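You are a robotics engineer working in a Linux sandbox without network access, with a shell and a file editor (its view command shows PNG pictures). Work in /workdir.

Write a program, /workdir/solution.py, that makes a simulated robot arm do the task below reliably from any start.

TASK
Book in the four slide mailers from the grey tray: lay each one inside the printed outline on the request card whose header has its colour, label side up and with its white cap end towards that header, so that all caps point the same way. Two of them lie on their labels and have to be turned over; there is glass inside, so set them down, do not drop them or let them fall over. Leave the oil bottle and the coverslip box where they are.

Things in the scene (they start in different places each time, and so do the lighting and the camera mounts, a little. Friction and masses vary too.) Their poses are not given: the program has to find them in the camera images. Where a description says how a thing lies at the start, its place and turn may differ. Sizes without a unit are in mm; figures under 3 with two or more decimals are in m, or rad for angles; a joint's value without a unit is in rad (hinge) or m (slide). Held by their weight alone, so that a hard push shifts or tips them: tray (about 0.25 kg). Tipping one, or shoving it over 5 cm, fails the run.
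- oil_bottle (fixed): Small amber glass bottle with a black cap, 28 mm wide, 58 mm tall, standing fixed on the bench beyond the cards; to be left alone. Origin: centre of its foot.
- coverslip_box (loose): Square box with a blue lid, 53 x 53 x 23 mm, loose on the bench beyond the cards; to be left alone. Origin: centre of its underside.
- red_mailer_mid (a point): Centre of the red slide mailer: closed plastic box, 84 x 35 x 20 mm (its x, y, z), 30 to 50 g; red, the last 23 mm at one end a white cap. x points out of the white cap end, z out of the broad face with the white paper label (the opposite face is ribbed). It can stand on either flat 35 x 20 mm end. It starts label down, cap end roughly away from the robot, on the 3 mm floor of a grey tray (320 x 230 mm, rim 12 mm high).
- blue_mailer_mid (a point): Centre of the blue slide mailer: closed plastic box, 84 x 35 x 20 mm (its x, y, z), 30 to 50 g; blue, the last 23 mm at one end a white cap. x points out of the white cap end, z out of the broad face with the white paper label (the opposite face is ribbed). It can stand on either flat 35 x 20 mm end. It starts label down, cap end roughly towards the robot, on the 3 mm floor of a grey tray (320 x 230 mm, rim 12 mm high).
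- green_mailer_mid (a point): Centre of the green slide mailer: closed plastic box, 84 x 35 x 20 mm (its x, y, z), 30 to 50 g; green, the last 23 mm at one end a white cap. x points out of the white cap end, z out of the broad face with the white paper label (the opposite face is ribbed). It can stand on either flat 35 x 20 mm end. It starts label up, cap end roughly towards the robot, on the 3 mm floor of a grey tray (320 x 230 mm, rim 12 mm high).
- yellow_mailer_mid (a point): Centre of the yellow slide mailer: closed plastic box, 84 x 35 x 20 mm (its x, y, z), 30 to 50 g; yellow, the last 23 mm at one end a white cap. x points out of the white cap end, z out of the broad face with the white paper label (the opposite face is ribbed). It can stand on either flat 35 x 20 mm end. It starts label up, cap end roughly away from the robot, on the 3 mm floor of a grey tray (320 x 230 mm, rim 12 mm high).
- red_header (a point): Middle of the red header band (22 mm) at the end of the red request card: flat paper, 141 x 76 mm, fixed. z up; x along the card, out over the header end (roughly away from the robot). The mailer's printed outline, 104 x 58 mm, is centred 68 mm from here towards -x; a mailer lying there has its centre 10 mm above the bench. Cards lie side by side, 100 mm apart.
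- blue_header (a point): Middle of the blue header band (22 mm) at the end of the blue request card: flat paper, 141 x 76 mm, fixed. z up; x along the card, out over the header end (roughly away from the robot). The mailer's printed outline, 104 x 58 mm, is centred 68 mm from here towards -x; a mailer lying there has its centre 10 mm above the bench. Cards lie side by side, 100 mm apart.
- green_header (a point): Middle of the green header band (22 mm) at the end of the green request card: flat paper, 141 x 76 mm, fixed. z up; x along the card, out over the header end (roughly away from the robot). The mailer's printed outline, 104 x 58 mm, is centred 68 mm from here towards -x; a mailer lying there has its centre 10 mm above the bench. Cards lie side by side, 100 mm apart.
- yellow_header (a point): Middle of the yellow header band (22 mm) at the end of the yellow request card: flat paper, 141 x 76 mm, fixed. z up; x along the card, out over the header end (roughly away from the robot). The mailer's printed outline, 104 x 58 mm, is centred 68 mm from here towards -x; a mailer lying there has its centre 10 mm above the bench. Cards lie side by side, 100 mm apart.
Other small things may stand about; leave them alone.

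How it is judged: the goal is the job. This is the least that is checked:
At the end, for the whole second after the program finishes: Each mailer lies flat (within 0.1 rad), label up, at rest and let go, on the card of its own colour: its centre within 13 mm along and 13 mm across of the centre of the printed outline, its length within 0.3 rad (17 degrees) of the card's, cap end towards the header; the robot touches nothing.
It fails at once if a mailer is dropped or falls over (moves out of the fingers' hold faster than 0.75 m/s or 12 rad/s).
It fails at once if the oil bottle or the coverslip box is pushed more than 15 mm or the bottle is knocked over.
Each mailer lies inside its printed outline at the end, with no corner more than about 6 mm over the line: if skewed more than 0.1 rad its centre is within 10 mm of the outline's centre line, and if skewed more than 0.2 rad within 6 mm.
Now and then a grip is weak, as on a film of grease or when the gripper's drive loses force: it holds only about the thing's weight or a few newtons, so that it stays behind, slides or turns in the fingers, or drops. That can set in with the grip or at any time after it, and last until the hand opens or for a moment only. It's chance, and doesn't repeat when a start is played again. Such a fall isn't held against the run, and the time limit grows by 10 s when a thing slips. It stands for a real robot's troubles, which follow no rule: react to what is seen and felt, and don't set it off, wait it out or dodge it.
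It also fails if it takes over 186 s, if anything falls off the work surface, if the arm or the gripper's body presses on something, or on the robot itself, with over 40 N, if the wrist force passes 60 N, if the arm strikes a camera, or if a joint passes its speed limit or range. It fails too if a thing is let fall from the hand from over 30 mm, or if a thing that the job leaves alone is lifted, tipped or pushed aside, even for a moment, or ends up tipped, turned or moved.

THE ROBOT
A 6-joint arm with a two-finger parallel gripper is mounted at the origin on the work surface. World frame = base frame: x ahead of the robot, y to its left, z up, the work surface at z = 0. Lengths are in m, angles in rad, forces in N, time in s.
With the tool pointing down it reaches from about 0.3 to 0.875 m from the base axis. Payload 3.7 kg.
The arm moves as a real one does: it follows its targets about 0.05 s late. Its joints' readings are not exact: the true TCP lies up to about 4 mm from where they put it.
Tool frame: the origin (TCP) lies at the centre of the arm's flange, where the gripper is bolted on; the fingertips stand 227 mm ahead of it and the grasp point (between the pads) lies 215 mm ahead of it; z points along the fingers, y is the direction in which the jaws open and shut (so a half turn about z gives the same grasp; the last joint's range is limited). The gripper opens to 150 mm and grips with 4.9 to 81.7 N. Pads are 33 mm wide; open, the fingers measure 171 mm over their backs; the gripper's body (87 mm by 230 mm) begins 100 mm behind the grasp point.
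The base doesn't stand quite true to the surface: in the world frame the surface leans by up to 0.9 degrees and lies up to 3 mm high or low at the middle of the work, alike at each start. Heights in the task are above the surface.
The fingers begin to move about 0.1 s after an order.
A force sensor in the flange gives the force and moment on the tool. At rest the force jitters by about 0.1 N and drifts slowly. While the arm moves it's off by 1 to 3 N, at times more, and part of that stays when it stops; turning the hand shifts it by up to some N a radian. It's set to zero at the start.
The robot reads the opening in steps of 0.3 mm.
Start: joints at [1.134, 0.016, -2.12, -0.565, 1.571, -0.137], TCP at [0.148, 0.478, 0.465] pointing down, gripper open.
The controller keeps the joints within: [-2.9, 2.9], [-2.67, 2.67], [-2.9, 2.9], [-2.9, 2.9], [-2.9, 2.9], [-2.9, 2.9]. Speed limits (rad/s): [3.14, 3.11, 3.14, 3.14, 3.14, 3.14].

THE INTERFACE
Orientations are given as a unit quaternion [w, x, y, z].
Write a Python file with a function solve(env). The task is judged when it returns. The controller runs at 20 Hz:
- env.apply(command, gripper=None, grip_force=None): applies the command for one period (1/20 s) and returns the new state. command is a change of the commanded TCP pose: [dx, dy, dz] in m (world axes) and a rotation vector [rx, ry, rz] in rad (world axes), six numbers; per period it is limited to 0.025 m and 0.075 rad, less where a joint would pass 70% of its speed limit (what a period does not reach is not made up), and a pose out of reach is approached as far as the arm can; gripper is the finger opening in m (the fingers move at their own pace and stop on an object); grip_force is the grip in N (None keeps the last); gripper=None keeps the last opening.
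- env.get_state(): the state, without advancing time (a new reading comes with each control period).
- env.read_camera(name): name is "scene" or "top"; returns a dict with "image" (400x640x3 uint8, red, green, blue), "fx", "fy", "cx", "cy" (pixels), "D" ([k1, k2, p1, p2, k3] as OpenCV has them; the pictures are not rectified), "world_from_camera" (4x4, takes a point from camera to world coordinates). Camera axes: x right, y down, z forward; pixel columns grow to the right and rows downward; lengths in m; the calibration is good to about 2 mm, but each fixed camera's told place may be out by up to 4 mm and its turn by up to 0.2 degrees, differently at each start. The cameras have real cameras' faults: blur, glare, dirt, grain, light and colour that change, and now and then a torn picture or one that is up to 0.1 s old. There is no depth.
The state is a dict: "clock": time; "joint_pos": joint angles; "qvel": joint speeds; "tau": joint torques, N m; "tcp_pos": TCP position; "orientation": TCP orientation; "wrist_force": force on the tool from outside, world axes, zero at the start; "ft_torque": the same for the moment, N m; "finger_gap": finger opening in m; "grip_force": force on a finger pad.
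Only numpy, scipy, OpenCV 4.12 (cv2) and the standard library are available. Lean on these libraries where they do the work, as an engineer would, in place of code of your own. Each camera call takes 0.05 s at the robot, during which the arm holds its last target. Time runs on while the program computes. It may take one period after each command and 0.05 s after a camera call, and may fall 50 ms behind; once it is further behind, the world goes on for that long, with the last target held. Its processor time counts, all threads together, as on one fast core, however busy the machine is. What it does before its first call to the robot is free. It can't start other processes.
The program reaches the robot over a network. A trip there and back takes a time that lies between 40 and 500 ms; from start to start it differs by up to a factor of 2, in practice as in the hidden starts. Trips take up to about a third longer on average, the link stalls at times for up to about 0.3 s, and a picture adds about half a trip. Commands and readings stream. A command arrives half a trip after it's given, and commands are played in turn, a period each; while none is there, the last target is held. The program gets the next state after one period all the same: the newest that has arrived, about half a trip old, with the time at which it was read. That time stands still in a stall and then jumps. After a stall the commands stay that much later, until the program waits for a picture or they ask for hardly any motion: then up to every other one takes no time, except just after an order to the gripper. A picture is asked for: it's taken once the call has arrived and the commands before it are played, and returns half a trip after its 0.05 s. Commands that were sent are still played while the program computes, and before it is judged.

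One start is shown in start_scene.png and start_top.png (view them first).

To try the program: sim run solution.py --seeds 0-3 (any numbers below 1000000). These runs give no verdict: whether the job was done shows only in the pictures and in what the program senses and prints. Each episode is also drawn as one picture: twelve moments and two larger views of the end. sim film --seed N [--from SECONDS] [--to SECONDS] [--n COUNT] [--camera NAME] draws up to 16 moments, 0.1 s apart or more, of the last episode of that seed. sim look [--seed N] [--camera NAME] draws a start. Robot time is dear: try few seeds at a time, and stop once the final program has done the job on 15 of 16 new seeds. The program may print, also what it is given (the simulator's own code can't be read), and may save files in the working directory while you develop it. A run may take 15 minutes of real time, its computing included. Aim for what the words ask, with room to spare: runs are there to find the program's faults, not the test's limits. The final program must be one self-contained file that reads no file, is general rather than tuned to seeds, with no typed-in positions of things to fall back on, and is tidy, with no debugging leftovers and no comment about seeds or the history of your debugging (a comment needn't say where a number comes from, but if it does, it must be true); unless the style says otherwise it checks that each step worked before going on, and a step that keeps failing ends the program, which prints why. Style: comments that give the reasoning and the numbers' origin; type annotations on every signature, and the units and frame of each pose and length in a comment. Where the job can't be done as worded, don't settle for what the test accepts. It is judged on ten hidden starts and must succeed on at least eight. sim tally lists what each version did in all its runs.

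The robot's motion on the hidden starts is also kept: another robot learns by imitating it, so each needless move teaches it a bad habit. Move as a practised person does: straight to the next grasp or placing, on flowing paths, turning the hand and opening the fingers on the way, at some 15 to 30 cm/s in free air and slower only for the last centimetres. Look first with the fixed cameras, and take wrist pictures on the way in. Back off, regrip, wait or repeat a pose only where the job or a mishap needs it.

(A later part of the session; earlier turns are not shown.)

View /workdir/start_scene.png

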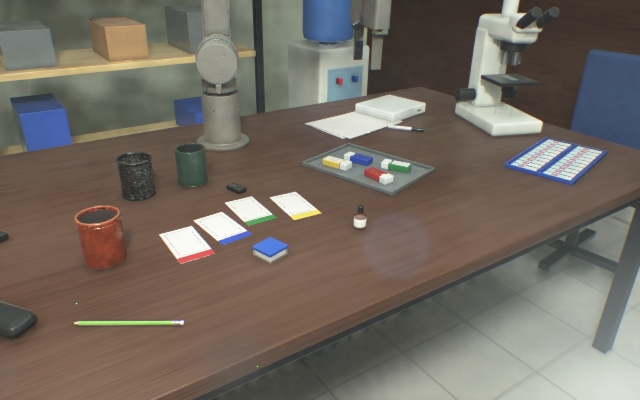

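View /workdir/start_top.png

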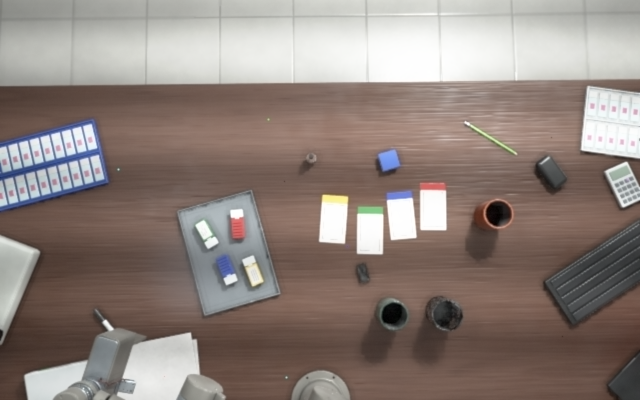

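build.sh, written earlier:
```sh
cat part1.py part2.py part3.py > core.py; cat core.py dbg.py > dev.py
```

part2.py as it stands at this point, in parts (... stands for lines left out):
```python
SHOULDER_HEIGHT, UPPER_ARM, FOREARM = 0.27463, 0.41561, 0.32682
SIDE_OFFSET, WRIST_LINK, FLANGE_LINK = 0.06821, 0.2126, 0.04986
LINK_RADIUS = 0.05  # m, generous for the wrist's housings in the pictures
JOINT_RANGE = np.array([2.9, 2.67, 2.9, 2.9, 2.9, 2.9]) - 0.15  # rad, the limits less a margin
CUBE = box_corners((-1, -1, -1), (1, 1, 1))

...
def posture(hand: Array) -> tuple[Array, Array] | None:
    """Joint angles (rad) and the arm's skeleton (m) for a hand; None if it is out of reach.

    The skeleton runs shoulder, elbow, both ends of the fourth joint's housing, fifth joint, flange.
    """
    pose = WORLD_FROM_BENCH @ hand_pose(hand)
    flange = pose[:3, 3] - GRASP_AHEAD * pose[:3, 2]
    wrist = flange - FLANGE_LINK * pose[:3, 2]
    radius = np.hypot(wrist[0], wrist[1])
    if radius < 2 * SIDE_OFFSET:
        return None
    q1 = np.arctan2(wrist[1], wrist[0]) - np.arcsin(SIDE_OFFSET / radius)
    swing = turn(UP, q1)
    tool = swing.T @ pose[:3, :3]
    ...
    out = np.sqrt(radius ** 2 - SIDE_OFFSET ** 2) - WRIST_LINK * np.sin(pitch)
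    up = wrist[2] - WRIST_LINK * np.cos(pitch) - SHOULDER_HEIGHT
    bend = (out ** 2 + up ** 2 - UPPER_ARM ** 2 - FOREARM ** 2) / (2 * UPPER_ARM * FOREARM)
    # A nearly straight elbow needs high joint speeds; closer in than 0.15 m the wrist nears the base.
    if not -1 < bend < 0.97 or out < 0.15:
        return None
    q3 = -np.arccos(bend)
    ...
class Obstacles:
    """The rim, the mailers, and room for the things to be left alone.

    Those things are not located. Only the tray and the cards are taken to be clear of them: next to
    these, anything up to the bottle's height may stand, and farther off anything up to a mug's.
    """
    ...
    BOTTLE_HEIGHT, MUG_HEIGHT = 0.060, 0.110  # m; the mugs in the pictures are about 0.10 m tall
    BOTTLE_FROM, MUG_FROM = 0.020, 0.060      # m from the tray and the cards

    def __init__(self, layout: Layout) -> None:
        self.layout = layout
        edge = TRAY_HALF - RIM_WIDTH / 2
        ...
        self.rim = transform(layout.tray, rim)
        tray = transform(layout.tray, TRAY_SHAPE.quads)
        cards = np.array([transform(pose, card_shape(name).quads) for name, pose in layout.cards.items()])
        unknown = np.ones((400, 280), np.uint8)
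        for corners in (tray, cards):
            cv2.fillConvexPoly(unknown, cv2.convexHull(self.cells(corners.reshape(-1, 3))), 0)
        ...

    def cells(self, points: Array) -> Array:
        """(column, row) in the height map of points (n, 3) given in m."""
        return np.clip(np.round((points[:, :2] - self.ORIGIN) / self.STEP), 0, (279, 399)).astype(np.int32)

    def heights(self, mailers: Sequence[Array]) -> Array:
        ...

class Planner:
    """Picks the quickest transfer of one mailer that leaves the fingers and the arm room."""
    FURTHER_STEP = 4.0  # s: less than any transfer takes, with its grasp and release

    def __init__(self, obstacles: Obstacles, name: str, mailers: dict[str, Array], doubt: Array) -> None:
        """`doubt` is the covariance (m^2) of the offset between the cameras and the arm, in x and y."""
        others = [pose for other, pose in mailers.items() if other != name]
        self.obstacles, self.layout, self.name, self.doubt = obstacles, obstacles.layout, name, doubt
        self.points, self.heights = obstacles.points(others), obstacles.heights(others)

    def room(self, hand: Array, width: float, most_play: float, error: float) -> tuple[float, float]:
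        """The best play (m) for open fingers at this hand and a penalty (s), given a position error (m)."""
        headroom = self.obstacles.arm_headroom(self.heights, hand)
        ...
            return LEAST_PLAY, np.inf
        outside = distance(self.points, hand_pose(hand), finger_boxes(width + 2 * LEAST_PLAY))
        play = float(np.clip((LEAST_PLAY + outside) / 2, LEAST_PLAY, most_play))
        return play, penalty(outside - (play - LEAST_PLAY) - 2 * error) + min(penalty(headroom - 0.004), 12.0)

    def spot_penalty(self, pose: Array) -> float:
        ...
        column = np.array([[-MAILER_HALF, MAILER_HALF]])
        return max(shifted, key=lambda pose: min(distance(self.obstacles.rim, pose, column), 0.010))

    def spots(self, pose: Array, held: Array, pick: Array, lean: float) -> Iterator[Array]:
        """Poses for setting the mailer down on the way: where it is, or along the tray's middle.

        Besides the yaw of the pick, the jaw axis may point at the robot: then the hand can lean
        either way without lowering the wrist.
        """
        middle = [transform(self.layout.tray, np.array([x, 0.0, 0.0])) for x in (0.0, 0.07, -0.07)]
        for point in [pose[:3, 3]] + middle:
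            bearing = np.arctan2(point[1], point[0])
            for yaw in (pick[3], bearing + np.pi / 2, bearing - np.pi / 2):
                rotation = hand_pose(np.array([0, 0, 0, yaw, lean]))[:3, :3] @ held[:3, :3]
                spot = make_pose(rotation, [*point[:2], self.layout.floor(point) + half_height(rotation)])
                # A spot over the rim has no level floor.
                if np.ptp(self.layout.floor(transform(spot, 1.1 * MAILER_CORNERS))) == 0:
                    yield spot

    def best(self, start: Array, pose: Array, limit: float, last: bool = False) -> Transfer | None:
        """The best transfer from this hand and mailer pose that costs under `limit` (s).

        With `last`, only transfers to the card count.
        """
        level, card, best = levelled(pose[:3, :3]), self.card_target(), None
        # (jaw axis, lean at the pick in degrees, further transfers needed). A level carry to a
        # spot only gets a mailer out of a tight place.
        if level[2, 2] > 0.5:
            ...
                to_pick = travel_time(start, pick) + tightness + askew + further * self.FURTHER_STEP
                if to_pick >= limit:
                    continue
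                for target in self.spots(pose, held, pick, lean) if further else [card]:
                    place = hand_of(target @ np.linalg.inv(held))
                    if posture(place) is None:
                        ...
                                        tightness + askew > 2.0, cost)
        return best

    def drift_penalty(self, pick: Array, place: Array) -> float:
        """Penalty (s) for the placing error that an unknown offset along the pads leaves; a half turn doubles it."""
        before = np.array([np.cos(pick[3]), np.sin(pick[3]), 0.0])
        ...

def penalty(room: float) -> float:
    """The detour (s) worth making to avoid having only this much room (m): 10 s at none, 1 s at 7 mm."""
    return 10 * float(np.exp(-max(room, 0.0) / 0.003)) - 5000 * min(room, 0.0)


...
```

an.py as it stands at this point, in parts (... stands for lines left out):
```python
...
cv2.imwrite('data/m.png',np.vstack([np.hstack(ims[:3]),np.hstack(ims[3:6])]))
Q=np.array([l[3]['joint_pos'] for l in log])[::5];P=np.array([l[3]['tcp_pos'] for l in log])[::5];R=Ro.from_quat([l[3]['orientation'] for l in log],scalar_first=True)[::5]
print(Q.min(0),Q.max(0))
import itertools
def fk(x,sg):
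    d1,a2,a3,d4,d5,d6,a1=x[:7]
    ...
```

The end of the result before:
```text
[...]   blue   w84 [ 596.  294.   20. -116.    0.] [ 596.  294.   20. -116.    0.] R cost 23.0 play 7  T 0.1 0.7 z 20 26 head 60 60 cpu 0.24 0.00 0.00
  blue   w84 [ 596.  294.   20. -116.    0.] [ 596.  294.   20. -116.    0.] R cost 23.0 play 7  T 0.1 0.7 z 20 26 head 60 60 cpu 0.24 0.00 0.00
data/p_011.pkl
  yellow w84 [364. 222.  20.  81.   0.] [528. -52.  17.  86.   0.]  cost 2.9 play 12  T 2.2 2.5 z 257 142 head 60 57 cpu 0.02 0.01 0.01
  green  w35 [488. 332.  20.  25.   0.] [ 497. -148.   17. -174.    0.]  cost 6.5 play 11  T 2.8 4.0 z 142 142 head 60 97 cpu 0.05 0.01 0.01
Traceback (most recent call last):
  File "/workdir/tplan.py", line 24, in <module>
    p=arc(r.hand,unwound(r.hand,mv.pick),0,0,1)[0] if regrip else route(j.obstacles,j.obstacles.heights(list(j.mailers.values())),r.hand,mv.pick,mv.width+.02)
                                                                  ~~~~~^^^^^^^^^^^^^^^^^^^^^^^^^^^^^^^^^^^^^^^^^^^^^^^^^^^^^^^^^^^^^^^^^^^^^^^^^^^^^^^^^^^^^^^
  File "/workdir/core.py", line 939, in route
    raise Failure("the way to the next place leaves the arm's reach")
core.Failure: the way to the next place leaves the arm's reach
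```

```bash
cd /workdir; python3 - <<'E'
s=open('part2.py').read()
def rep(a,b):
    global s
    assert a in s,a
    s=s.replace(a,b)
rep('''JOINT_RANGE = np.array([2.9, 2.67, 2.9, 2.9, 2.9, 2.9]) - 0.15  # rad, the limits less a margin''',
'''JOINT_RANGE = np.array([2.9, 2.67, 2.9, 2.9, 2.9, 2.9]) - 0.04  # rad, the limits less a margin''')
rep('''    The skeleton runs shoulder, elbow, both ends of the fourth joint's housing, fifth joint, flange.
    """
    pose = WORLD_FROM_BENCH @ hand_pose(hand)''','''    The skeleton runs shoulder, elbow, both ends of the fourth joint's housing, fifth joint, flange.
    """
    return solve_arm(tuple(hand.tolist()))


@functools.lru_cache(maxsize=4096)
def solve_arm(hand: tuple[float, ...]) -> tuple[Array, Array] | None:
    """Inverse kinematics, elbow up, for posture(). Joints 2 to 4 are parallel, so it has a closed form."""
    pose = WORLD_FROM_BENCH @ hand_pose(np.array(hand))''')
rep('''closer in than 0.15 m the wrist nears the base.
    if not -1 < bend < 0.97 or out < 0.15:''','''closer in than 0.125 m the wrist nears the base.
    if not -1 < bend < 0.97 or out < 0.125:''')
a=s.index('    Those things are not located');b=s.index('    def __init__(self, layout')
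s=s[:a]+'''    Those things are not located; room is left for them instead. Off the tray and the cards anything
    up to the coverslip box's height may stand, beyond the cards anything up to the bottle's, and
    farther off anything up to a mug's.
    """
    STEP = 0.005                     # m per cell of the height map
    ORIGIN = np.array([-0.2, -1.0])  # m, its corner
    CELLS = (400, 280)               # its rows (y) and columns (x)
    BOX_HEIGHT, BOTTLE_HEIGHT, MUG_HEIGHT = 0.025, 0.060, 0.110  # m; the mugs in the pictures are about 0.10 m
    # How near (m) small things, and mugs, are taken to come to the tray and to the cards.
    SMALL_FROM, MUG_FROM_TRAY, MUG_FROM_CARDS = 0.020, 0.150, 0.060

'''+s[b:]
a=s.index('        unknown = np.ones');b=s.index('    def cells')
s=s[:a]+'''        from_tray, from_cards = (
            self.STEP * cv2.distanceTransform(cv2.fillConvexPoly(
                np.ones(self.CELLS, np.uint8), cv2.convexHull(self.cells(corners.reshape(-1, 3))), 0), cv2.DIST_L2, 5)
            for corners in (tray, cards))
        off = np.minimum(from_tray, from_cards) > self.SMALL_FROM
        beyond = np.arange(self.CELLS[1]) > self.cells(cards.max(axis=(1, 2)))[:, 0].min()
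        far = (from_tray > self.MUG_FROM_TRAY) & (from_cards > self.MUG_FROM_CARDS)
        self.fixed = np.select([far, off & beyond, off], [self.MUG_HEIGHT, self.BOTTLE_HEIGHT, self.BOX_HEIGHT], TRAY_RIM)

'''+s[b:]
rep('''        return np.clip(np.round((points[:, :2] - self.ORIGIN) / self.STEP), 0, (279, 399)).astype(np.int32)''',
'''        cells = np.round((points[:, :2] - self.ORIGIN) / self.STEP)
        return np.clip(cells, 0, (self.CELLS[1] - 1, self.CELLS[0] - 1)).astype(np.int32)''')
rep('''        self.points, self.heights = obstacles.points(others), obstacles.heights(others)
''','''        self.points, self.heights = obstacles.points(others), obstacles.heights(others)
        self.card = self.card_target()
''')
rep('''        return play, penalty(outside - (play - LEAST_PLAY) - 2 * error) + min(penalty(headroom - 0.004), 12.0)''',
'''        # Near a joint's limit the path to the hand may pass it; 0.05 rad counts like a millimetre.
        slack = np.min(JOINT_RANGE - np.abs(posture(hand)[0])) / 50 + 0.004
        return play, penalty(outside - (play - LEAST_PLAY) - 2 * error) + penalty(headroom - 0.004) + penalty(slack)''')
rep("level, card, best = levelled(pose[:3, :3]), self.card_target(), None","level, best = levelled(pose[:3, :3]), None")
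rep("else [card]:","else [self.card]:")
a=s.index('    def spots');b=s.index('    def best')
s=s[:a]+'''    def spots(self, pose: Array, held: Array, pick: Array, lean: float) -> Iterator[Array]:
        """Poses for setting the mailer down on the way, nearest first: where it is, or about the tray.

        Besides the yaw of the pick, the jaw axis may point at the robot: then the hand can lean
        either way without lowering the wrist.
        """
        grid = np.array(list(itertools.product((0.0, 0.07, -0.07), (0.0, 0.05, -0.05), (0.0,))))
        points = sorted(transform(self.layout.tray, grid), key=lambda point: np.linalg.norm(point - pose[:3, 3]))
        # A level carry only helps if it ends somewhere else.
        points = [pose[:3, 3]] + points if lean else points[2:]
        for point in points:
            bearing = np.arctan2(point[1], point[0])
            for yaw in (pick[3], bearing + np.pi / 2, bearing - np.pi / 2):
                rotation = hand_pose(np.array([0, 0, 0, yaw, lean]))[:3, :3] @ held[:3, :3]
                spot = make_pose(rotation, [*point[:2], self.layout.floor(point) + half_height(rotation)])
                # A spot over the rim has no level floor.
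                if np.ptp(self.layout.floor(transform(spot, 1.1 * MAILER_CORNERS))) == 0:
                    yield spot

'''+s[b:]
a=s.index('        # (jaw axis, lean at');b=s.index('    def drift_penalty')
s=s[:a]+'''        # (jaw axis, lean at the pick in degrees, whether it ends on the card). At 60 degrees the hand
        # ends at only 30, which keeps the wrist high over the cards.
        if level[2, 2] > 0.5:
            options = [(1, 0, True), (0, 0, True), (1, 0, False), (0, 0, False)]
        elif level[2, 2] < -0.5:
            options = [(0, 45, False), (1, 0, False), (0, 0, False)]
        else:
            axis = int(abs(level[2, 0]) > 0.5)
            options = [(axis, 45, True), (axis, 60, True), (axis, 0, False)]
        for axis, degrees, to_card in options:
            further = 0.0 if to_card else self.SECOND_ROLL if degrees else self.LAST_RESORT
            if further >= limit or (last and not to_card):
                continue
            width, jaw = 2 * MAILER_HALF[axis], level[:2, axis]
            error = float(np.sqrt(jaw @ self.doubt @ jaw))
            askew = 40 * abs(pose[2, axis]) * MAILER_HALF[axis] / MAILER_HALF[0]  # s; a pad may miss the low end
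            for pick, lean in grasps(pose, axis, np.radians(degrees)):
                held = held_pose(pick, pose)
                if posture(pick) is None or (to_card and (hand_pose(np.array([0, 0, 0, 0, lean])) @ held)[2, 2] < 0.5):
                    continue
                to_pick = travel_time(start, pick) + askew
                if to_pick + further >= limit:
                    continue
                pick_play, tightness = self.room(pick, width, 0.006 + 2 * error, error)
                for target in [self.card] if to_card else self.spots(pose, held, pick, lean):
                    if to_pick + tightness + further >= limit:
                        break
                    place = hand_of(target @ np.linalg.inv(held))
                    if posture(place) is None:
                        continue
                    cost = to_pick + tightness + travel_time(pick, place) + self.drift_penalty(pick, place)
                    if cost + further >= limit:
                        continue
                    place_play, place_penalty = self.room(place, width, 0.006, 0.001)
                    cost += place_penalty + self.spot_penalty(target)
                    if cost + further >= limit:
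                        continue
                    if further == self.SECOND_ROLL:
                        then = self.best(place, target, limit - cost, last=True)
                        cost += then.cost if then else np.inf
                    else:
                        cost += further
                    if cost < limit:
                        limit = cost - self.NOT_WORTH_IT
                        best = Transfer(self.name, pick, target, place, width, pick_play, place_play,
                                        tightness + askew > 3.0, cost)
        return best

'''+s[b:]
rep('''    FURTHER_STEP = 4.0  # s: less than any transfer takes, with its grasp and release
''','''    SECOND_ROLL = 3.0    # s, the least that the regrip and the second quarter turn cost
    LAST_RESORT = 30.0   # s, charged for a level carry that only gets a mailer out of a tight place
    NOT_WORTH_IT = 0.4   # s, a saving too small to go on searching for
''')
rep("- 5000 * min(room, 0.0)","- 2000 * min(room, 0.0)")
open('part2.py','w').write(s)
s=open('part1.py').read()
rep("import itertools","import functools\nimport itertools")
open('part1.py','w').write(s)
E
sh build.sh; export OMP_NUM_THREADS=1 OPENBLAS_NUM_THREADS=1; python3 tplan.py | tail -n +7
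```

```text
data/p_000.pkl
  yellow w35 [637. 297.  20. -20.   0.] [547. -47.  17.   5.   0.]  cost 4.8 play 12  T 2.8 2.4 z 257 87 head 60 92 cpu 0.02 0.01 0.01
  green  w84 [616. 221.  20.  82.   0.] [ 549. -250.   17.  -88.    0.]  cost 5.1 play 11  T 2.1 3.4 z 87 87 head 60 57 cpu 0.03 0.01 0.01
  red    w84 [482. 332.  28. -77.  45.] [487. 310.  28. -77. -45.]  cost 8.6 play 8  T 3.2 2.2 z 57 68 head 33 55 cpu 0.25 0.01 0.00
  red    w84 [481. 340.  28. -77.  45.] [ 580. -151.   25.  -92.  -45.] R cost 4.3 play 7  T 1.6 3.5 z 28 80 head 33 15 cpu 0.01 0.00 0.01
  blue   w84 [ 457.  234.   28. -107.   45.] [556. 252.  28. -64. -45.]  cost 9.3 play 7  T 3.2 2.6 z 65 68 head 46 53 cpu 0.15 0.01 0.01
  blue   w84 [543. 278.  28. -64.  60.] [ 533. -343.   24.   92.  -30.] R cost 5.0 play 7  T 1.9 7.5 z 28 79 head 16 34 cpu 0.00 0.00 0.01
data/p_001.pkl
  yellow w35 [427.  34.  20.  -0.   0.] [ 531. -152.   17.    0.    0.]  cost 4.0 play 12  T 2.9 1.9 z 257 57 head 95 105 cpu 0.01 0.01 0.00
  green  w84 [555.  86.  20. -82.   0.] [ 529. -254.   17.   94.    0.]  cost 5.8 play 12  T 2.2 3.5 z 57 57 head 97 57 cpu 0.03 0.00 0.01
  red    w84 [556. 162.  28.  93. -45.] [557. 139.  28.  93.  45.]  cost 7.2 play 8  T 2.8 2.2 z 57 68 head 18 46 cpu 0.25 0.01 0.01
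  red    w84 [556. 169.  28.  93. -45.] [526. -54.  25.  93.  45.] R cost 3.7 play 7  T 1.6 2.6 z 28 65 head 18 15 cpu 0.01 0.00 0.01
  blue   w84 [433. 120.  28.  88. -45.] [429. 127.  28. -75.  45.]  cost 8.4 play 7  T 2.6 4.8 z 65 68 head 53 33 cpu 0.38 0.01 0.01
  blue   w84 [437.  99.  28. -75. -60.] [ 538. -336.   24.  -83.   30.] R cost 3.9 play 7  T 1.9 3.3 z 28 79 head 41 26 cpu 0.01 0.00 0.01
data/p_002.pkl
  yellow w84 [547. 368.  20. 104.   0.] [ 502. -243.   17.   91.    0.]  cost 6.7 play 11  T 2.5 3.4 z 257 87 head 97 92 cpu 0.01 0.01 0.01
  green  w84 [452. 274.  20. 108.   0.] [ 546. -349.   17.  -85.    0.]  cost 8.0 play 8  T 3.2 3.9 z 142 142 head 95 57 cpu 0.04 0.01 0.02
  red    w84 [602. 307.  28.  79. -45.] [593. 302.  28. 118.  45.]  cost 10.7 play 8  T 3.5 2.6 z 87 68 head 18 18 cpu 0.44 0.01 0.00
  red    w84 [579. 328.  28. 118. -45.] [571. -52.  25.  96.  45.] R cost 4.2 play 8  T 1.6 3.2 z 28 110 head 18 15 cpu 0.01 0.00 0.01
  blue   w84 [433. 343.  28.  99.  45.] [429. 365.  28.  99. -45.]  cost 9.4 play 7  T 2.6 2.2 z 95 68 head 46 53 cpu 0.33 0.01 0.00
  blue   w84 [434. 335.  28.  99.  45.] [ 528. -153.   25.  -96.  -45.] R cost 5.6 play 7  T 1.6 4.2 z 28 150 head 46 50 cpu 0.00 0.00 0.02
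data/p_003.pkl
  yellow w84 [696.  75.  20.  81.   0.] [ 501. -349.   17.   93.    0.]  cost 5.1 play 12  T 3.4 2.9 z 257 87 head 60 57 cpu 0.01 0.01 0.01
  green  w35 [542. 117.  20.   1.   0.] [ 527. -148.   17. -174.    0.]  cost 6.5 play 12  T 2.8 3.4 z 57 57 head 97 105 cpu 0.03 0.01 0.01
  blue   w84 [ 663.  139.   28. -102.  -45.] [ 697.  147.   28. -102.   45.]  cost 8.7 play 8  T 2.5 2.2 z 87 68 head 49 18 cpu 0.18 0.01 0.00
  blue   w84 [ 691.  118.   28. -102.  -45.] [511. -61.  25.  93.  45.] R cost 5.2 play 7  T 1.6 4.8 z 28 95 head 39 15 cpu 0.01 0.00 0.01
  red    w84 [553. 184.  28.  78.  45.] [550. 206.  28. 109. -45.]  cost 7.3 play 7  T 2.0 2.4 z 65 68 head 38 18 cpu 0.11 0.00 0.00
  red    w84 [559. 178.  28. 109.  60.] [ 517. -248.   24.   91.  -30.] R cost 4.1 play 7  T 1.9 3.2 z 28 64 head 16 36 cpu 0.00 0.00 0.01
data/p_004.pkl
  yellow w35 [508. 127.  20.  34.   0.] [543. -52.  17.   2.   0.]  cost 3.9 play 12  T 2.8 1.8 z 257 57 head 95 92 cpu 0.01 0.01 0.00
  green  w84 [484. 213.  20. -79.   0.] [ 529. -246.   17.   91.    0.]  cost 6.0 play 10  T 2.1 3.4 z 57 57 head 97 57 cpu 0.04 0.00 0.01
  red    w84 [623. 134.  28.  90. -45.] [548. 100.  28.  90.  45.]  cost 7.1 play 8  T 2.7 2.2 z 87 68 head 18 18 cpu 0.22 0.01 0.01
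  red    w84 [548. 130.  28.  90. -45.] [ 528. -150.   25.   90.   45.] R cost 3.5 play 7  T 1.6 3.0 z 28 110 head 55 15 cpu 0.01 0.00 0.01
  blue   w84 [599. 233.  28. 103. -45.] [552. 100.  28. 103.  45.]  cost 26.5 play 7  T 3.1 2.5 z 80 68 head 18 18 cpu 0.47 0.01 0.01
  blue   w84 [545. 128.  28. 103. -60.] [ 504. -335.   24.  -94.   30.] R cost 22.8 play 7  T 1.9 4.0 z 28 94 head 36 0 cpu 0.01 0.00 0.01
data/p_005.pkl
  yellow w84 [465. 336.  20. 100.   0.] [ 549. -257.   17.   88.    0.]  cost 4.4 play 12  T 2.2 3.5 z 257 142 head 95 57 cpu 0.01 0.01 0.02
  green  w84 [600. 371.  20. -72.   0.] [ 498. -353.   17.   89.    0.]  cost 8.9 play 8  T 3.6 3.9 z 142 102 head 60 57 cpu 0.17 0.02 0.01
  red    w84 [480. 267.  28.  83. -45.] [477. 244.  28.  83.  45.]  cost 9.8 play 8  T 3.6 2.2 z 142 68 head 66 18 cpu 0.35 0.01 0.01
  red    w84 [481. 274.  28.  83. -45.] [ 502. -154.   25.   94.   45.] R cost 4.5 play 7  T 1.6 3.5 z 28 150 head 66 35 cpu 0.01 0.00 0.02
  blue   w84 [612. 258.  28. -84. -45.] [465. 314.  28. -58.  45.]  cost 10.7 play 7  T 4.8 2.5 z 95 68 head 18 46 cpu 0.28 0.01 0.01
  blue   w84 [482. 288.  28. -58. -45.] [567. -64.  25.  83.  45.] R cost 4.8 play 8  T 1.6 4.0 z 28 110 head 53 15 cpu 0.00 0.00 0.01
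data/p_006.pkl
  yellow w84 [592. 274.  20.  99.   0.] [ 525. -350.   17.   87.    0.]  cost 5.0 play 12  T 2.7 3.4 z 257 87 head 60 57 cpu 0.01 0.01 0.01
  green  w35 [479. 204.  20.  20.   0.] [ 491. -146.   17. -174.    0.]  cost 7.1 play 11  T 3.1 3.7 z 57 57 head 95 105 cpu 0.04 0.01 0.01
  red    w84 [597. 190.  28. -57.  45.] [609. 171.  28. -57. -45.]  cost 7.8 play 8  T 2.8 2.2 z 87 68 head 46 18 cpu 0.31 0.01 0.00
  red    w84 [593. 197.  28. -57.  45.] [ 538. -260.   25.  -90.  -45.] R cost 3.9 play 7  T 1.6 3.5 z 28 110 head 46 15 cpu 0.01 0.00 0.01
  blue   w84 [494. 119.  28. -76. -45.] [488. 141.  28. -76.  45.]  cost 7.9 play 7  T 2.5 2.2 z 65 68 head 18 46 cpu 0.13 0.00 0.00
  blue   w84 [496. 111.  28. -76. -45.] [498. -58.  25.  89.  45.] R cost 4.6 play 7  T 1.6 4.7 z 28 80 head 18 26 cpu 0.00 0.00 0.01
data/p_007.pkl
  yellow w84 [574. 102.  20.  62.   0.] [ 528. -144.   17.   83.    0.]  cost 4.2 play 12  T 3.0 2.0 z 257 57 head 60 57 cpu 0.01 0.01 0.00
  green  w84 [460. 158.  20.  85.   0.] [ 550. -352.   17.  -95.    0.]  cost 6.7 play 8  T 2.2 3.5 z 57 57 head 95 57 cpu 0.02 0.00 0.01
  red    w84 [600. 178.  28.  59. -45.] [600. 124.  28. 103.  45.]  cost 10.0 play 8  T 3.2 2.8 z 57 68 head 18 18 cpu 0.12 0.01 0.01
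  red    w84 [593. 153.  28. 103. -45.] [542. -62.  25.  90.  45.] R cost 3.8 play 8  T 1.6 2.6 z 28 80 head 18 15 cpu 0.01 0.00 0.01
  blue   w84 [507. 242.  28.  57. -45.] [464. 213.  28. -67.  45.]  cost 8.6 play 8  T 2.9 3.4 z 65 68 head 18 33 cpu 0.11 0.01 0.01
  blue   w84 [475. 187.  28. -67. -60.] [ 531. -244.   24.  -90.   30.] R cost 4.0 play 7  T 1.9 3.2 z 28 79 head 28 36 cpu 0.00 0.00 0.01
data/p_008.pkl
  yellow w35 [683.  95.  20.  10.   0.] [ 541. -256.   17.    3.    0.]  cost 6.2 play 11  T 3.3 2.5 z 257 87 head 60 105 cpu 0.03 0.01 0.01
  green  w84 [541. 108.  20.  76.   0.] [ 520. -154.   17.  -92.    0.]  cost 5.5 play 12  T 2.5 3.4 z 87 87 head 95 57 cpu 0.02 0.01 0.01
  red    w84 [512. 180.  28. -78. -45.] [508. 203.  28. -78.  45.]  cost 7.6 play 8  T 2.5 2.2 z 87 68 head 53 18 cpu 0.27 0.01 0.00
  red    w84 [514. 175.  28. -78. -60.] [ 490. -346.   24.  -95.   30.] R cost 4.3 play 7  T 1.9 3.5 z 28 64 head 28 41 cpu 0.01 0.00 0.01
  blue   w84 [ 669.  190.   28. -107.  -45.] [661. 171.  28. -77.  45.]  cost 9.0 play 7  T 3.5 2.4 z 94 68 head 59 23 cpu 0.24 0.01 0.01
  blue   w84 [668. 141.  28. -77. -45.] [518. -63.  25.  89.  45.] R cost 4.8 play 7  T 1.6 4.2 z 28 110 head 18 15 cpu 0.00 0.00 0.01
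data/p_009.pkl
  yellow w35 [587. 292.  20.  -2.   0.] [ 519. -248.   17.    7.    0.]  cost 4.7 play 12  T 2.6 3.1 z 257 87 head 60 105 cpu 0.01 0.01 0.01
  green  w84 [448. 311.  20. -93.   0.] [ 502. -354.   17.   95.    0.]  cost 6.6 play 12  T 3.4 3.9 z 142 142 head 95 57 cpu 0.03 0.01 0.02
  red    w84 [422. 229.  28.  93.  45.] [429. 266.  28. 120. -45.]  cost 8.1 play 8  T 3.5 2.4 z 142 68 head 33 53 cpu 0.11 0.01 0.01
  red    w84 [444. 240.  28. 120.  45.] [581. -36.  25.  96. -45.] R cost 3.5 play 7  T 1.6 3.0 z 28 110 head 46 15 cpu 0.01 0.00 0.01
  blue   w84 [580. 207.  28.  67. -45.] [499. 260.  28. -64.  45.]  cost 7.4 play 7  T 2.0 3.2 z 95 68 head 18 46 cpu 0.11 0.01 0.01
  blue   w84 [512. 234.  28. -64. -60.] [ 554. -140.   24.  -96.   30.] R cost 3.7 play 7  T 1.9 3.1 z 28 94 head 22 36 cpu 0.00 0.00 0.01
data/p_010.pkl
  yellow w35 [570. 211.  20.  -5.   0.] [ 511. -145.   17.   -4.    0.]  cost 3.9 play 12  T 2.8 2.5 z 257 87 head 60 105 cpu 0.01 0.01 0.01
  green  w84 [435. 254.  20.  72.   0.] [ 510. -350.   17.  -89.    0.]  cost 5.8 play 12  T 2.5 3.3 z 57 57 head 95 57 cpu 0.02 0.01 0.01
  blue   w35 [596. 294.  20. -26.   0.] [573. 212.  20. -26.   0.]  cost 33.0 play 8  T 3.5 1.4 z 87 60 head 60 95 cpu 0.31 0.01 0.00
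  blue   w35 [573. 212.  20. -26.   0.] [507. 235.  20. -26.   0.] R cost 30.3 play 7  T 0.1 1.3 z 20 60 head 95 95 cpu 0.36 0.00 0.00
  blue   w35 [507. 235.  20. -26.   0.] [573. 212.  20. -26.   0.] R cost 30.3 play 7  T 0.1 1.3 z 20 60 head 95 95 cpu 0.32 0.00 0.00
  blue   w35 [573. 212.  20. -26.   0.] [507. 235.  20. -26.   0.] R cost 30.3 play 7  T 0.1 1.3 z 20 60 head 95 95 cpu 0.34 0.00 0.00
  blue   w35 [507. 235.  20. -26.   0.] [573. 212.  20. -26.   0.] R cost 30.3 play 7  T 0.1 1.3 z 20 60 head 95 95 cpu 0.30 0.00 0.00
  blue   w35 [573. 212.  20. -26.   0.] [507. 235.  20. -26.   0.] R cost 30.3 play 7  T 0.1 1.3 z 20 60 head 95 95 cpu 0.33 0.00 0.00
  blue   w35 [507. 235.  20. -26.   0.] [573. 212.  20. -26.   0.] R cost 30.3 play 7  T 0.1 1.3 z 20 60 head 95 95 cpu 0.28 0.00 0.00
  blue   w35 [573. 212.  20. -26.   0.] [507. 235.  20. -26.   0.] R cost 30.3 play 7  T 0.1 1.3 z 20 60 head 95 95 cpu 0.31 0.00 0.00
data/p_011.pkl
  yellow w35 [364. 222.  20.  -9.   0.] [528. -52.  17.  -4.   0.]  cost 4.0 play 12  T 2.2 2.2 z 257 57 head 95 92 cpu 0.01 0.00 0.00
  green  w84 [488. 332.  20. -65.   0.] [ 497. -148.   17.   96.    0.]  cost 6.1 play 11  T 2.5 3.2 z 57 57 head 60 92 cpu 0.01 0.01 0.01
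  red    w84 [332. 313.  28. 101. -45.] [359. 261.  28. 128.  45.]  cost 8.9 play 8  T 3.2 2.6 z 142 68 head 53 46 cpu 0.34 0.01 0.01
  red    w84 [340. 285.  28. 128. -45.] [ 521. -262.   25.   91.   45.] R cost 4.9 play 7  T 1.6 4.0 z 28 150 head 53 15 cpu 0.01 0.00 0.02
  blue   w84 [506. 258.  28.  90. -45.] [501. 225.  28. 116.  45.]  cost 9.9 play 7  T 3.5 2.3 z 65 68 head 18 18 cpu 0.29 0.01 0.01
  blue   w84 [488. 251.  28. 116. -60.] [ 518. -348.   24.  -95.   30.] R cost 5.5 play 7  T 1.9 4.2 z 28 79 head 41 36 cpu 0.00 0.00 0.01
data/p_012.pkl
  yellow w84 [517. 287.  20.  88.   0.] [573. -44.  17.  96.   0.]  cost 3.9 play 12  T 2.5 2.4 z 257 87 head 95 57 cpu 0.01 0.00 0.01
  green  w84 [663. 169.  20.  74.   0.] [ 546. -143.   17.  -95.    0.]  cost 6.9 play 8  T 1.9 3.4 z 87 87 head 60 92 cpu 0.04 0.01 0.01
  blue   w84 [664. 282.  28.  89. -45.] [664. 260.  28.  89.  45.]  cost 11.7 play 7  T 3.6 2.2 z 87 68 head 18 18 cpu 0.62 0.01 0.00
  blue   w84 [664. 290.  28.  89. -45.] [ 561. -238.   25.  -93.   45.] R cost 6.0 play 7  T 1.6 3.9 z 28 110 head 18 15 cpu 0.01 0.00 0.01
  red    w35 [538. 202.  20. -23.   0.] [520. 256.  20. -23.   0.]  cost 32.2 play 11  T 2.9 1.2 z 90 60 head 95 108 cpu 0.37 0.01 0.00
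  red    w35 [520. 256.  20. -23.   0.] [528. 306.  20. -23.   0.] R cost 30.2 play 8  T 0.1 1.2 z 20 60 head 108 60 cpu 0.29 0.00 0.00
  red    w35 [528. 306.  20. -23.   0.] [597. 294.  20. -23.   0.] R cost 30.3 play 7  T 0.1 1.3 z 20 60 head 60 60 cpu 0.28 0.00 0.00
  red    w35 [597. 294.  20. -23.   0.] [528. 306.  20. -23.   0.] R cost 30.3 play 7  T 0.1 1.3 z 20 60 head 60 60 cpu 0.28 0.00 0.00
  red    w35 [528. 306.  20. -23.   0.] [597. 294.  20. -23.   0.] R cost 30.3 play 7  T 0.1 1.3 z 20 60 head 60 60 cpu 0.29 0.00 0.00
  red    w35 [597. 294.  20. -23.   0.] [528. 306.  20. -23.   0.] R cost 30.3 play 7  T 0.1 1.3 z 20 60 head 60 60 cpu 0.26 0.00 0.00
data/p_013.pkl
  yellow w84 [661. 275.  20.  69.   0.] [ 539. -352.   17.   88.    0.]  cost 7.6 play 10  T 3.0 3.5 z 257 87 head 60 57 cpu 0.03 0.01 0.01
  green  w35 [544. 302.  20.  -1.   0.] [ 507. -246.   17. -179.    0.]  cost 6.9 play 11  T 3.5 3.5 z 87 72 head 60 97 cpu 0.02 0.01 0.01
  red    w84 [ 628.  190.   28. -111.   45.] [634. 167.  28. -74. -45.]  cost 13.0 play 8  T 2.9 2.6 z 87 68 head 18 18 cpu 0.24 0.01 0.01
  red    w84 [626. 195.  28. -74.  60.] [583. -54.  24. -83. -30.] R cost 7.2 play 7 TIGHT T 1.9 2.9 z 28 109 head 8 36 cpu 0.04 0.00 0.01
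  blue   w35 [509. 219.  20. -20.   0.] [564. 204.  20. -20.   0.]  cost 31.6 play 7  T 2.2 1.2 z 90 60 head 95 95 cpu 0.36 0.00 0.00
  blue   w35 [564. 204.  20. -20.   0.] [630. 182.  20. -20.   0.] R cost 30.3 play 7  T 0.1 1.3 z 20 60 head 95 60 cpu 0.35 0.00 0.00
  blue   w35 [630. 182.  20. -20.   0.] [564. 204.  20. -20.   0.] R cost 30.3 play 7  T 0.1 1.3 z 20 60 head 60 95 cpu 0.35 0.00 0.00
  blue   w35 [564. 204.  20. -20.   0.] [630. 182.  20. -20.   0.] R cost 30.3 play 7  T 0.1 1.3 z 20 60 head 95 60 cpu 0.33 0.00 0.00
  blue   w35 [630. 182.  20. -20.   0.] [564. 204.  20. -20.   0.] R cost 30.3 play 7  T 0.1 1.3 z 20 60 head 60 95 cpu 0.34 0.00 0.00
  blue   w35 [564. 204.  20. -20.   0.] [630. 182.  20. -20.   0.] R cost 30.3 play 7  T 0.1 1.3 z 20 60 head 95 60 cpu 0.39 0.00 0.00
data/p_014.pkl
  yellow w35 [547. 251.  20.  11.   0.] [534. -50.  17.  -4.   0.]  cost 3.8 play 12  T 2.6 2.2 z 257 87 head 60 92 cpu 0.01 0.01 0.01
  green  w84 [557. 338.  20.  78.   0.] [ 494. -144.   17.  -87.    0.]  cost 6.8 play 11  T 2.5 3.3 z 87 87 head 60 92 cpu 0.03 0.01 0.01
  red    w84 [ 430.  344.   28. -101.   45.] [562. 235.  28. -66. -45.]  cost 9.2 play 8  T 3.2 2.7 z 142 68 head 33 18 cpu 0.21 0.01 0.01
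  red    w84 [551. 261.  28. -66.  60.] [ 571. -253.   24.  -97.  -30.] R cost 4.3 play 7  T 1.9 3.6 z 28 109 head 16 36 cpu 0.01 0.00 0.01
  blue   w84 [423. 249.  28.  63. -45.] [403. 295.  28. -56.  45.]  cost 9.7 play 7  T 3.2 3.5 z 64 68 head 66 46 cpu 0.11 0.01 0.01
  blue   w84 [419. 271.  28. -56. -60.] [ 573. -343.   24.  -97.   30.] R cost 4.6 play 7  T 1.9 3.9 z 28 79 head 28 36 cpu 0.00 0.00 0.01
data/p_015.pkl
  yellow w35 [545.  80.  20. -23.   0.] [527. -44.  17.  -4.   0.]  cost 3.8 play 12  T 3.0 1.6 z 257 57 head 97 105 cpu 0.01 0.01 0.00
  green  w84 [444. 229.  20. -99.   0.] [ 506. -247.   17.   87.    0.]  cost 5.5 play 11  T 2.4 3.5 z 57 57 head 95 57 cpu 0.03 0.01 0.01
  blue   w84 [413. 140.  28.  99. -45.] [427. 159.  28.  99.  45.]  cost 8.5 play 8  T 2.7 2.2 z 57 68 head 53 46 cpu 0.35 0.01 0.00
  blue   w84 [422. 189.  28.  99. -45.] [ 516. -140.   25.  -86.   45.] R cost 4.9 play 7  T 1.6 3.9 z 28 65 head 53 30 cpu 0.01 0.00 0.01
  red    w84 [ 578.  145.   28. -111.  -45.] [486. 166.  28. -73.  45.]  cost 7.8 play 7  T 2.9 2.4 z 65 68 head 18 46 cpu 0.17 0.01 0.00
  red    w84 [495. 138.  28. -73. -60.] [ 516. -345.   24.  -87.   30.] R cost 4.1 play 7  T 1.9 3.4 z 28 64 head 22 29 cpu 0.00 0.00 0.01
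data/p_016.pkl
  yellow w84 [458. 187.  20.  92.   0.] [ 553. -249.   17.   97.    0.]  cost 4.1 play 12  T 2.5 2.7 z 257 57 head 97 57 cpu 0.01 0.00 0.01
  green  w84 [572. 102.  20.  84.   0.] [520. -56.  17. -94.   0.]  cost 7.3 play 8  T 2.4 3.5 z 87 87 head 97 57 cpu 0.05 0.01 0.01
  red    w84 [457. 114.  28. -88. -45.] [456. 137.  28. -88.  45.]  cost 8.2 play 7  T 2.0 2.2 z 57 68 head 53 46 cpu 0.32 0.00 0.01
  red    w84 [457. 107.  28. -88. -45.] [ 521. -141.   25.  -87.   45.] R cost 4.5 play 7  T 1.6 2.8 z 28 80 head 53 15 cpu 0.01 0.00 0.01
  blue   w84 [583. 206.  28. -75.  45.] [595.  89.  28. -75. -45.]  cost 10.1 play 8  T 2.4 2.4 z 95 68 head 18 18 cpu 0.32 0.01 0.01
  blue   w84 [588. 116.  28. -75.  60.] [ 579. -339.   24.   84.  -30.] R cost 5.6 play 7  T 1.9 6.6 z 28 109 head 16 36 cpu 0.00 0.00 0.01
data/p_017.pkl
  yellow w84 [486. 165.  20.  68.   0.] [ 518. -151.   17.   87.    0.]  cost 3.9 play 12  T 2.6 2.2 z 257 57 head 95 57 cpu 0.01 0.01 0.01
  green  w35 [620. 108.  20. 142.   0.] [ 513. -242.   17.   -3.    0.]  cost 5.5 play 11  T 2.1 3.0 z 87 87 head 95 97 cpu 0.02 0.01 0.01
  red    w84 [548. 240.  28.  81.  45.] [538. 283.  28.  81. -45.]  cost 7.8 play 8  T 2.9 2.2 z 72 68 head 26 18 cpu 0.10 0.01 0.00
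  red    w84 [533. 253.  28.  81.  45.] [534. -41.  25.  95. -45.] R cost 3.3 play 7  T 1.6 2.9 z 28 80 head 21 50 cpu 0.01 0.00 0.01
  blue   w84 [658. 198.  28.  60. -45.] [508. 237.  28. -67.  45.]  cost 8.2 play 7  T 2.3 3.1 z 95 68 head 18 33 cpu 0.14 0.01 0.01
  blue   w84 [520. 210.  28. -67. -60.] [ 544. -338.   24.  -85.   30.] R cost 4.3 play 7  T 1.9 3.6 z 28 79 head 26 29 cpu 0.00 0.00 0.01
data/p_018.pkl
  yellow w84 [545. 114.  20.  60.   0.] [560. -54.  17.  85.   0.]  cost 3.7 play 12  T 2.9 1.7 z 257 57 head 97 57 cpu 0.01 0.01 0.00
  green  w35 [416. 151.  20. 151.   0.] [ 521. -243.   17.    4.    0.]  cost 5.6 play 11  T 2.0 3.0 z 57 57 head 95 105 cpu 0.03 0.00 0.01
  blue   w84 [600. 180.  28.  74. -45.] [553.  81.  28.  74.  45.]  cost 8.6 play 8  T 2.8 2.4 z 57 68 head 18 38 cpu 0.20 0.01 0.01
  blue   w84 [561. 109.  28.  74. -60.] [ 514. -337.   24.  -90.   30.] R cost 4.8 play 7  T 1.9 3.5 z 28 79 head 22 35 cpu 0.01 0.00 0.01
  red    w84 [453. 220.  28.  57. -45.] [518. 155.  28. 108.  45.]  cost 8.1 play 7  T 3.5 2.8 z 64 68 head 53 46 cpu 0.03 0.01 0.01
  red    w84 [509. 183.  28. 108. -60.] [ 519. -155.   24.   85.   30.] R cost 3.4 play 7  T 1.9 3.0 z 28 79 head 28 61 cpu 0.00 0.00 0.01
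data/p_019.pkl
  yellow w84 [577.  37.  20.  52.   0.] [ 534. -347.   17.   94.    0.]  cost 5.5 play 12  T 3.1 2.5 z 257 57 head 60 57 cpu 0.02 0.01 0.01
  green  w35 [528. 222.  20. 146.   0.] [ 536. -254.   17.    4.    0.]  cost 5.7 play 10  T 3.1 3.0 z 57 57 head 60 97 cpu 0.01 0.01 0.01
  blue   w84 [486. 126.  28.  40. -45.] [497. 193.  28. -70.  45.]  cost 11.8 play 8  T 2.6 3.2 z 57 68 head 55 33 cpu 0.24 0.01 0.01
  blue   w84 [507. 165.  28. -70. -45.] [ 528. -136.   25.  -88.   45.] R cost 7.7 play 7  T 1.6 2.9 z 28 80 head 53 6 cpu 0.03 0.00 0.01
  red    w84 [642. 141.  28.  61. -45.] [561. 122.  28. 104.  45.]  cost 18.3 play 7  T 3.4 2.8 z 65 68 head 18 46 cpu 0.19 0.01 0.01
  red    w84 [554. 151.  28. 104. -45.] [557. -64.  25.  90.  45.] R cost 13.8 play 7  T 1.6 2.6 z 28 65 head 18 15 cpu 0.00 0.00 0.01
data/p_020.pkl
  yellow w35 [549. 204.  20. -10.   0.] [ 526. -155.   17.   -4.    0.]  cost 4.0 play 12  T 2.7 2.5 z 257 87 head 60 105 cpu 0.01 0.01 0.01
  green  w84 [540. 126.  20. -89.   0.] [535. -57.  17.  91.   0.]  cost 6.6 play 11  T 2.2 3.5 z 87 57 head 97 57 cpu 0.05 0.01 0.01
  red    w84 [429. 196.  28. 117.  45.] [419. 216.  28. 117. -45.]  cost 8.9 play 8  T 2.4 2.2 z 87 68 head 35 50 cpu 0.48 0.00 0.00
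  red    w84 [432. 190.  28. 117.  60.] [ 550. -342.   24.   91.  -30.] R cost 5.4 play 7  T 1.9 3.6 z 28 79 head 16 36 cpu 0.03 0.00 0.01
  blue   w84 [423. 112.  28.  95. -45.] [424.  90.  28.  95.  45.]  cost 10.0 play 7  T 2.8 2.2 z 64 68 head 53 33 cpu 0.39 0.01 0.00
  blue   w84 [422. 118.  28.  95. -60.] [ 496. -246.   24.  -96.   30.] R cost 6.2 play 7  T 1.9 3.9 z 28 79 head 28 11 cpu 0.01 0.00 0.01
data/p_021.pkl
  yellow w84 [650. 213.  20. 109.   0.] [ 537. -348.   17.   85.    0.]  cost 7.4 play 11  T 3.0 3.2 z 257 87 head 60 57 cpu 0.01 0.01 0.01
  green  w35 [660. 128.  20.  20.   0.] [ 560. -250.   17.  180.    0.]  cost 6.6 play 11  T 2.9 3.8 z 87 87 head 60 97 cpu 0.04 0.01 0.01
  red    w84 [537. 182.  28. -87.  45.] [516. 191.  28. -87. -45.]  cost 7.0 play 8  T 2.8 2.2 z 87 68 head 33 53 cpu 0.09 0.01 0.00
  red    w84 [514. 221.  28. -87.  45.] [526. -60.  25. -90. -45.] R cost 3.3 play 7  T 1.6 2.9 z 28 65 head 18 50 cpu 0.01 0.00 0.01
  blue   w84 [509. 100.  28. -85. -45.] [523. 122.  28. -85.  45.]  cost 7.5 play 7  T 1.6 2.2 z 65 68 head 18 46 cpu 0.14 0.00 0.00
  blue   w84 [525.  92.  28. -85. -45.] [ 557. -153.   25.   86.   45.] R cost 4.9 play 7  T 1.6 4.6 z 28 80 head 18 15 cpu 0.00 0.00 0.01
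data/p_022.pkl
  yellow w84 [647. 164.  20.  88.   0.] [ 565. -346.   17.   84.    0.]  cost 4.8 play 12  T 3.0 3.0 z 257 87 head 60 57 cpu 0.01 0.01 0.01
  green  w35 [499. 224.  20.   9.   0.] [ 564. -148.   17. -178.    0.]  cost 7.4 play 12  T 3.2 3.6 z 57 87 head 95 105 cpu 0.04 0.01 0.01
  red    w84 [631. 237.  28. -87. -45.] [639. 203.  28. -87.  45.]  cost 7.3 play 8  T 2.7 2.2 z 87 68 head 18 18 cpu 0.23 0.01 0.00
  red    w84 [640. 172.  28. -87. -45.] [486. -41.  25. -91.  45.] R cost 3.6 play 7  T 1.6 2.9 z 28 110 head 18 15 cpu 0.01 0.00 0.01
  blue   w84 [ 501.  136.   28. -103.   45.] [503. 114.  28. -76. -45.]  cost 7.8 play 7  T 1.7 2.4 z 65 68 head 46 18 cpu 0.15 0.00 0.00
  blue   w84 [496. 142.  28. -76.  60.] [ 538. -241.   24.   91.  -30.] R cost 5.0 play 7  T 1.9 8.0 z 28 79 head 16 53 cpu 0.00 0.00 0.01
data/p_023.pkl
  yellow w35 [612. 171.  20. -12.   0.] [ 562. -152.   17.   -0.    0.]  cost 4.4 play 12  T 3.0 2.3 z 257 57 head 60 105 cpu 0.01 0.01 0.00
  green  w84 [438. 126.  20. -90.   0.] [534. -46.  17.  95.   0.]  cost 6.5 play 12  T 2.3 3.5 z 57 57 head 95 57 cpu 0.02 0.00 0.01
  blue   w84 [582.  80.  28.  58. -45.] [580.  58.  28.  97.  45.]  cost 8.1 play 8  T 2.2 2.6 z 57 68 head 18 18 cpu 0.33 0.00 0.01
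  blue   w84 [576.  87.  28.  97. -60.] [ 564. -237.   24.  -87.   30.] R cost 4.9 play 7  T 1.9 3.8 z 28 64 head 22 36 cpu 0.01 0.00 0.01
  red    w35 [494. 194.  20. -44.   0.] [542. 189.  20. -44.   0.]  cost 32.1 play 7  T 2.7 1.2 z 60 60 head 95 60 cpu 0.14 0.01 0.00
  red    w35 [542. 189.  20. -44.   0.] [608. 166.  20. -44.   0.] R cost 30.3 play 7  T 0.1 1.3 z 20 60 head 60 60 cpu 0.27 0.00 0.00
  red    w35 [608. 166.  20. -44.   0.] [542. 189.  20. -44.   0.] R cost 30.3 play 7  T 0.1 1.3 z 20 60 head 60 60 cpu 0.27 0.00 0.00
  red    w35 [542. 189.  20. -44.   0.] [608. 166.  20. -44.   0.] R cost 30.3 play 7  T 0.1 1.3 z 20 60 head 60 60 cpu 0.24 0.00 0.00
  red    w35 [608. 166.  20. -44.   0.] [542. 189.  20. -44.   0.] R cost 30.3 play 7  T 0.1 1.3 z 20 60 head 60 60 cpu 0.27 0.00 0.00
  red    w35 [542. 189.  20. -44.   0.] [608. 166.  20. -44.   0.] R cost 30.3 play 7  T 0.1 1.3 z 20 60 head 60 60 cpu 0.27 0.00 0.00
```

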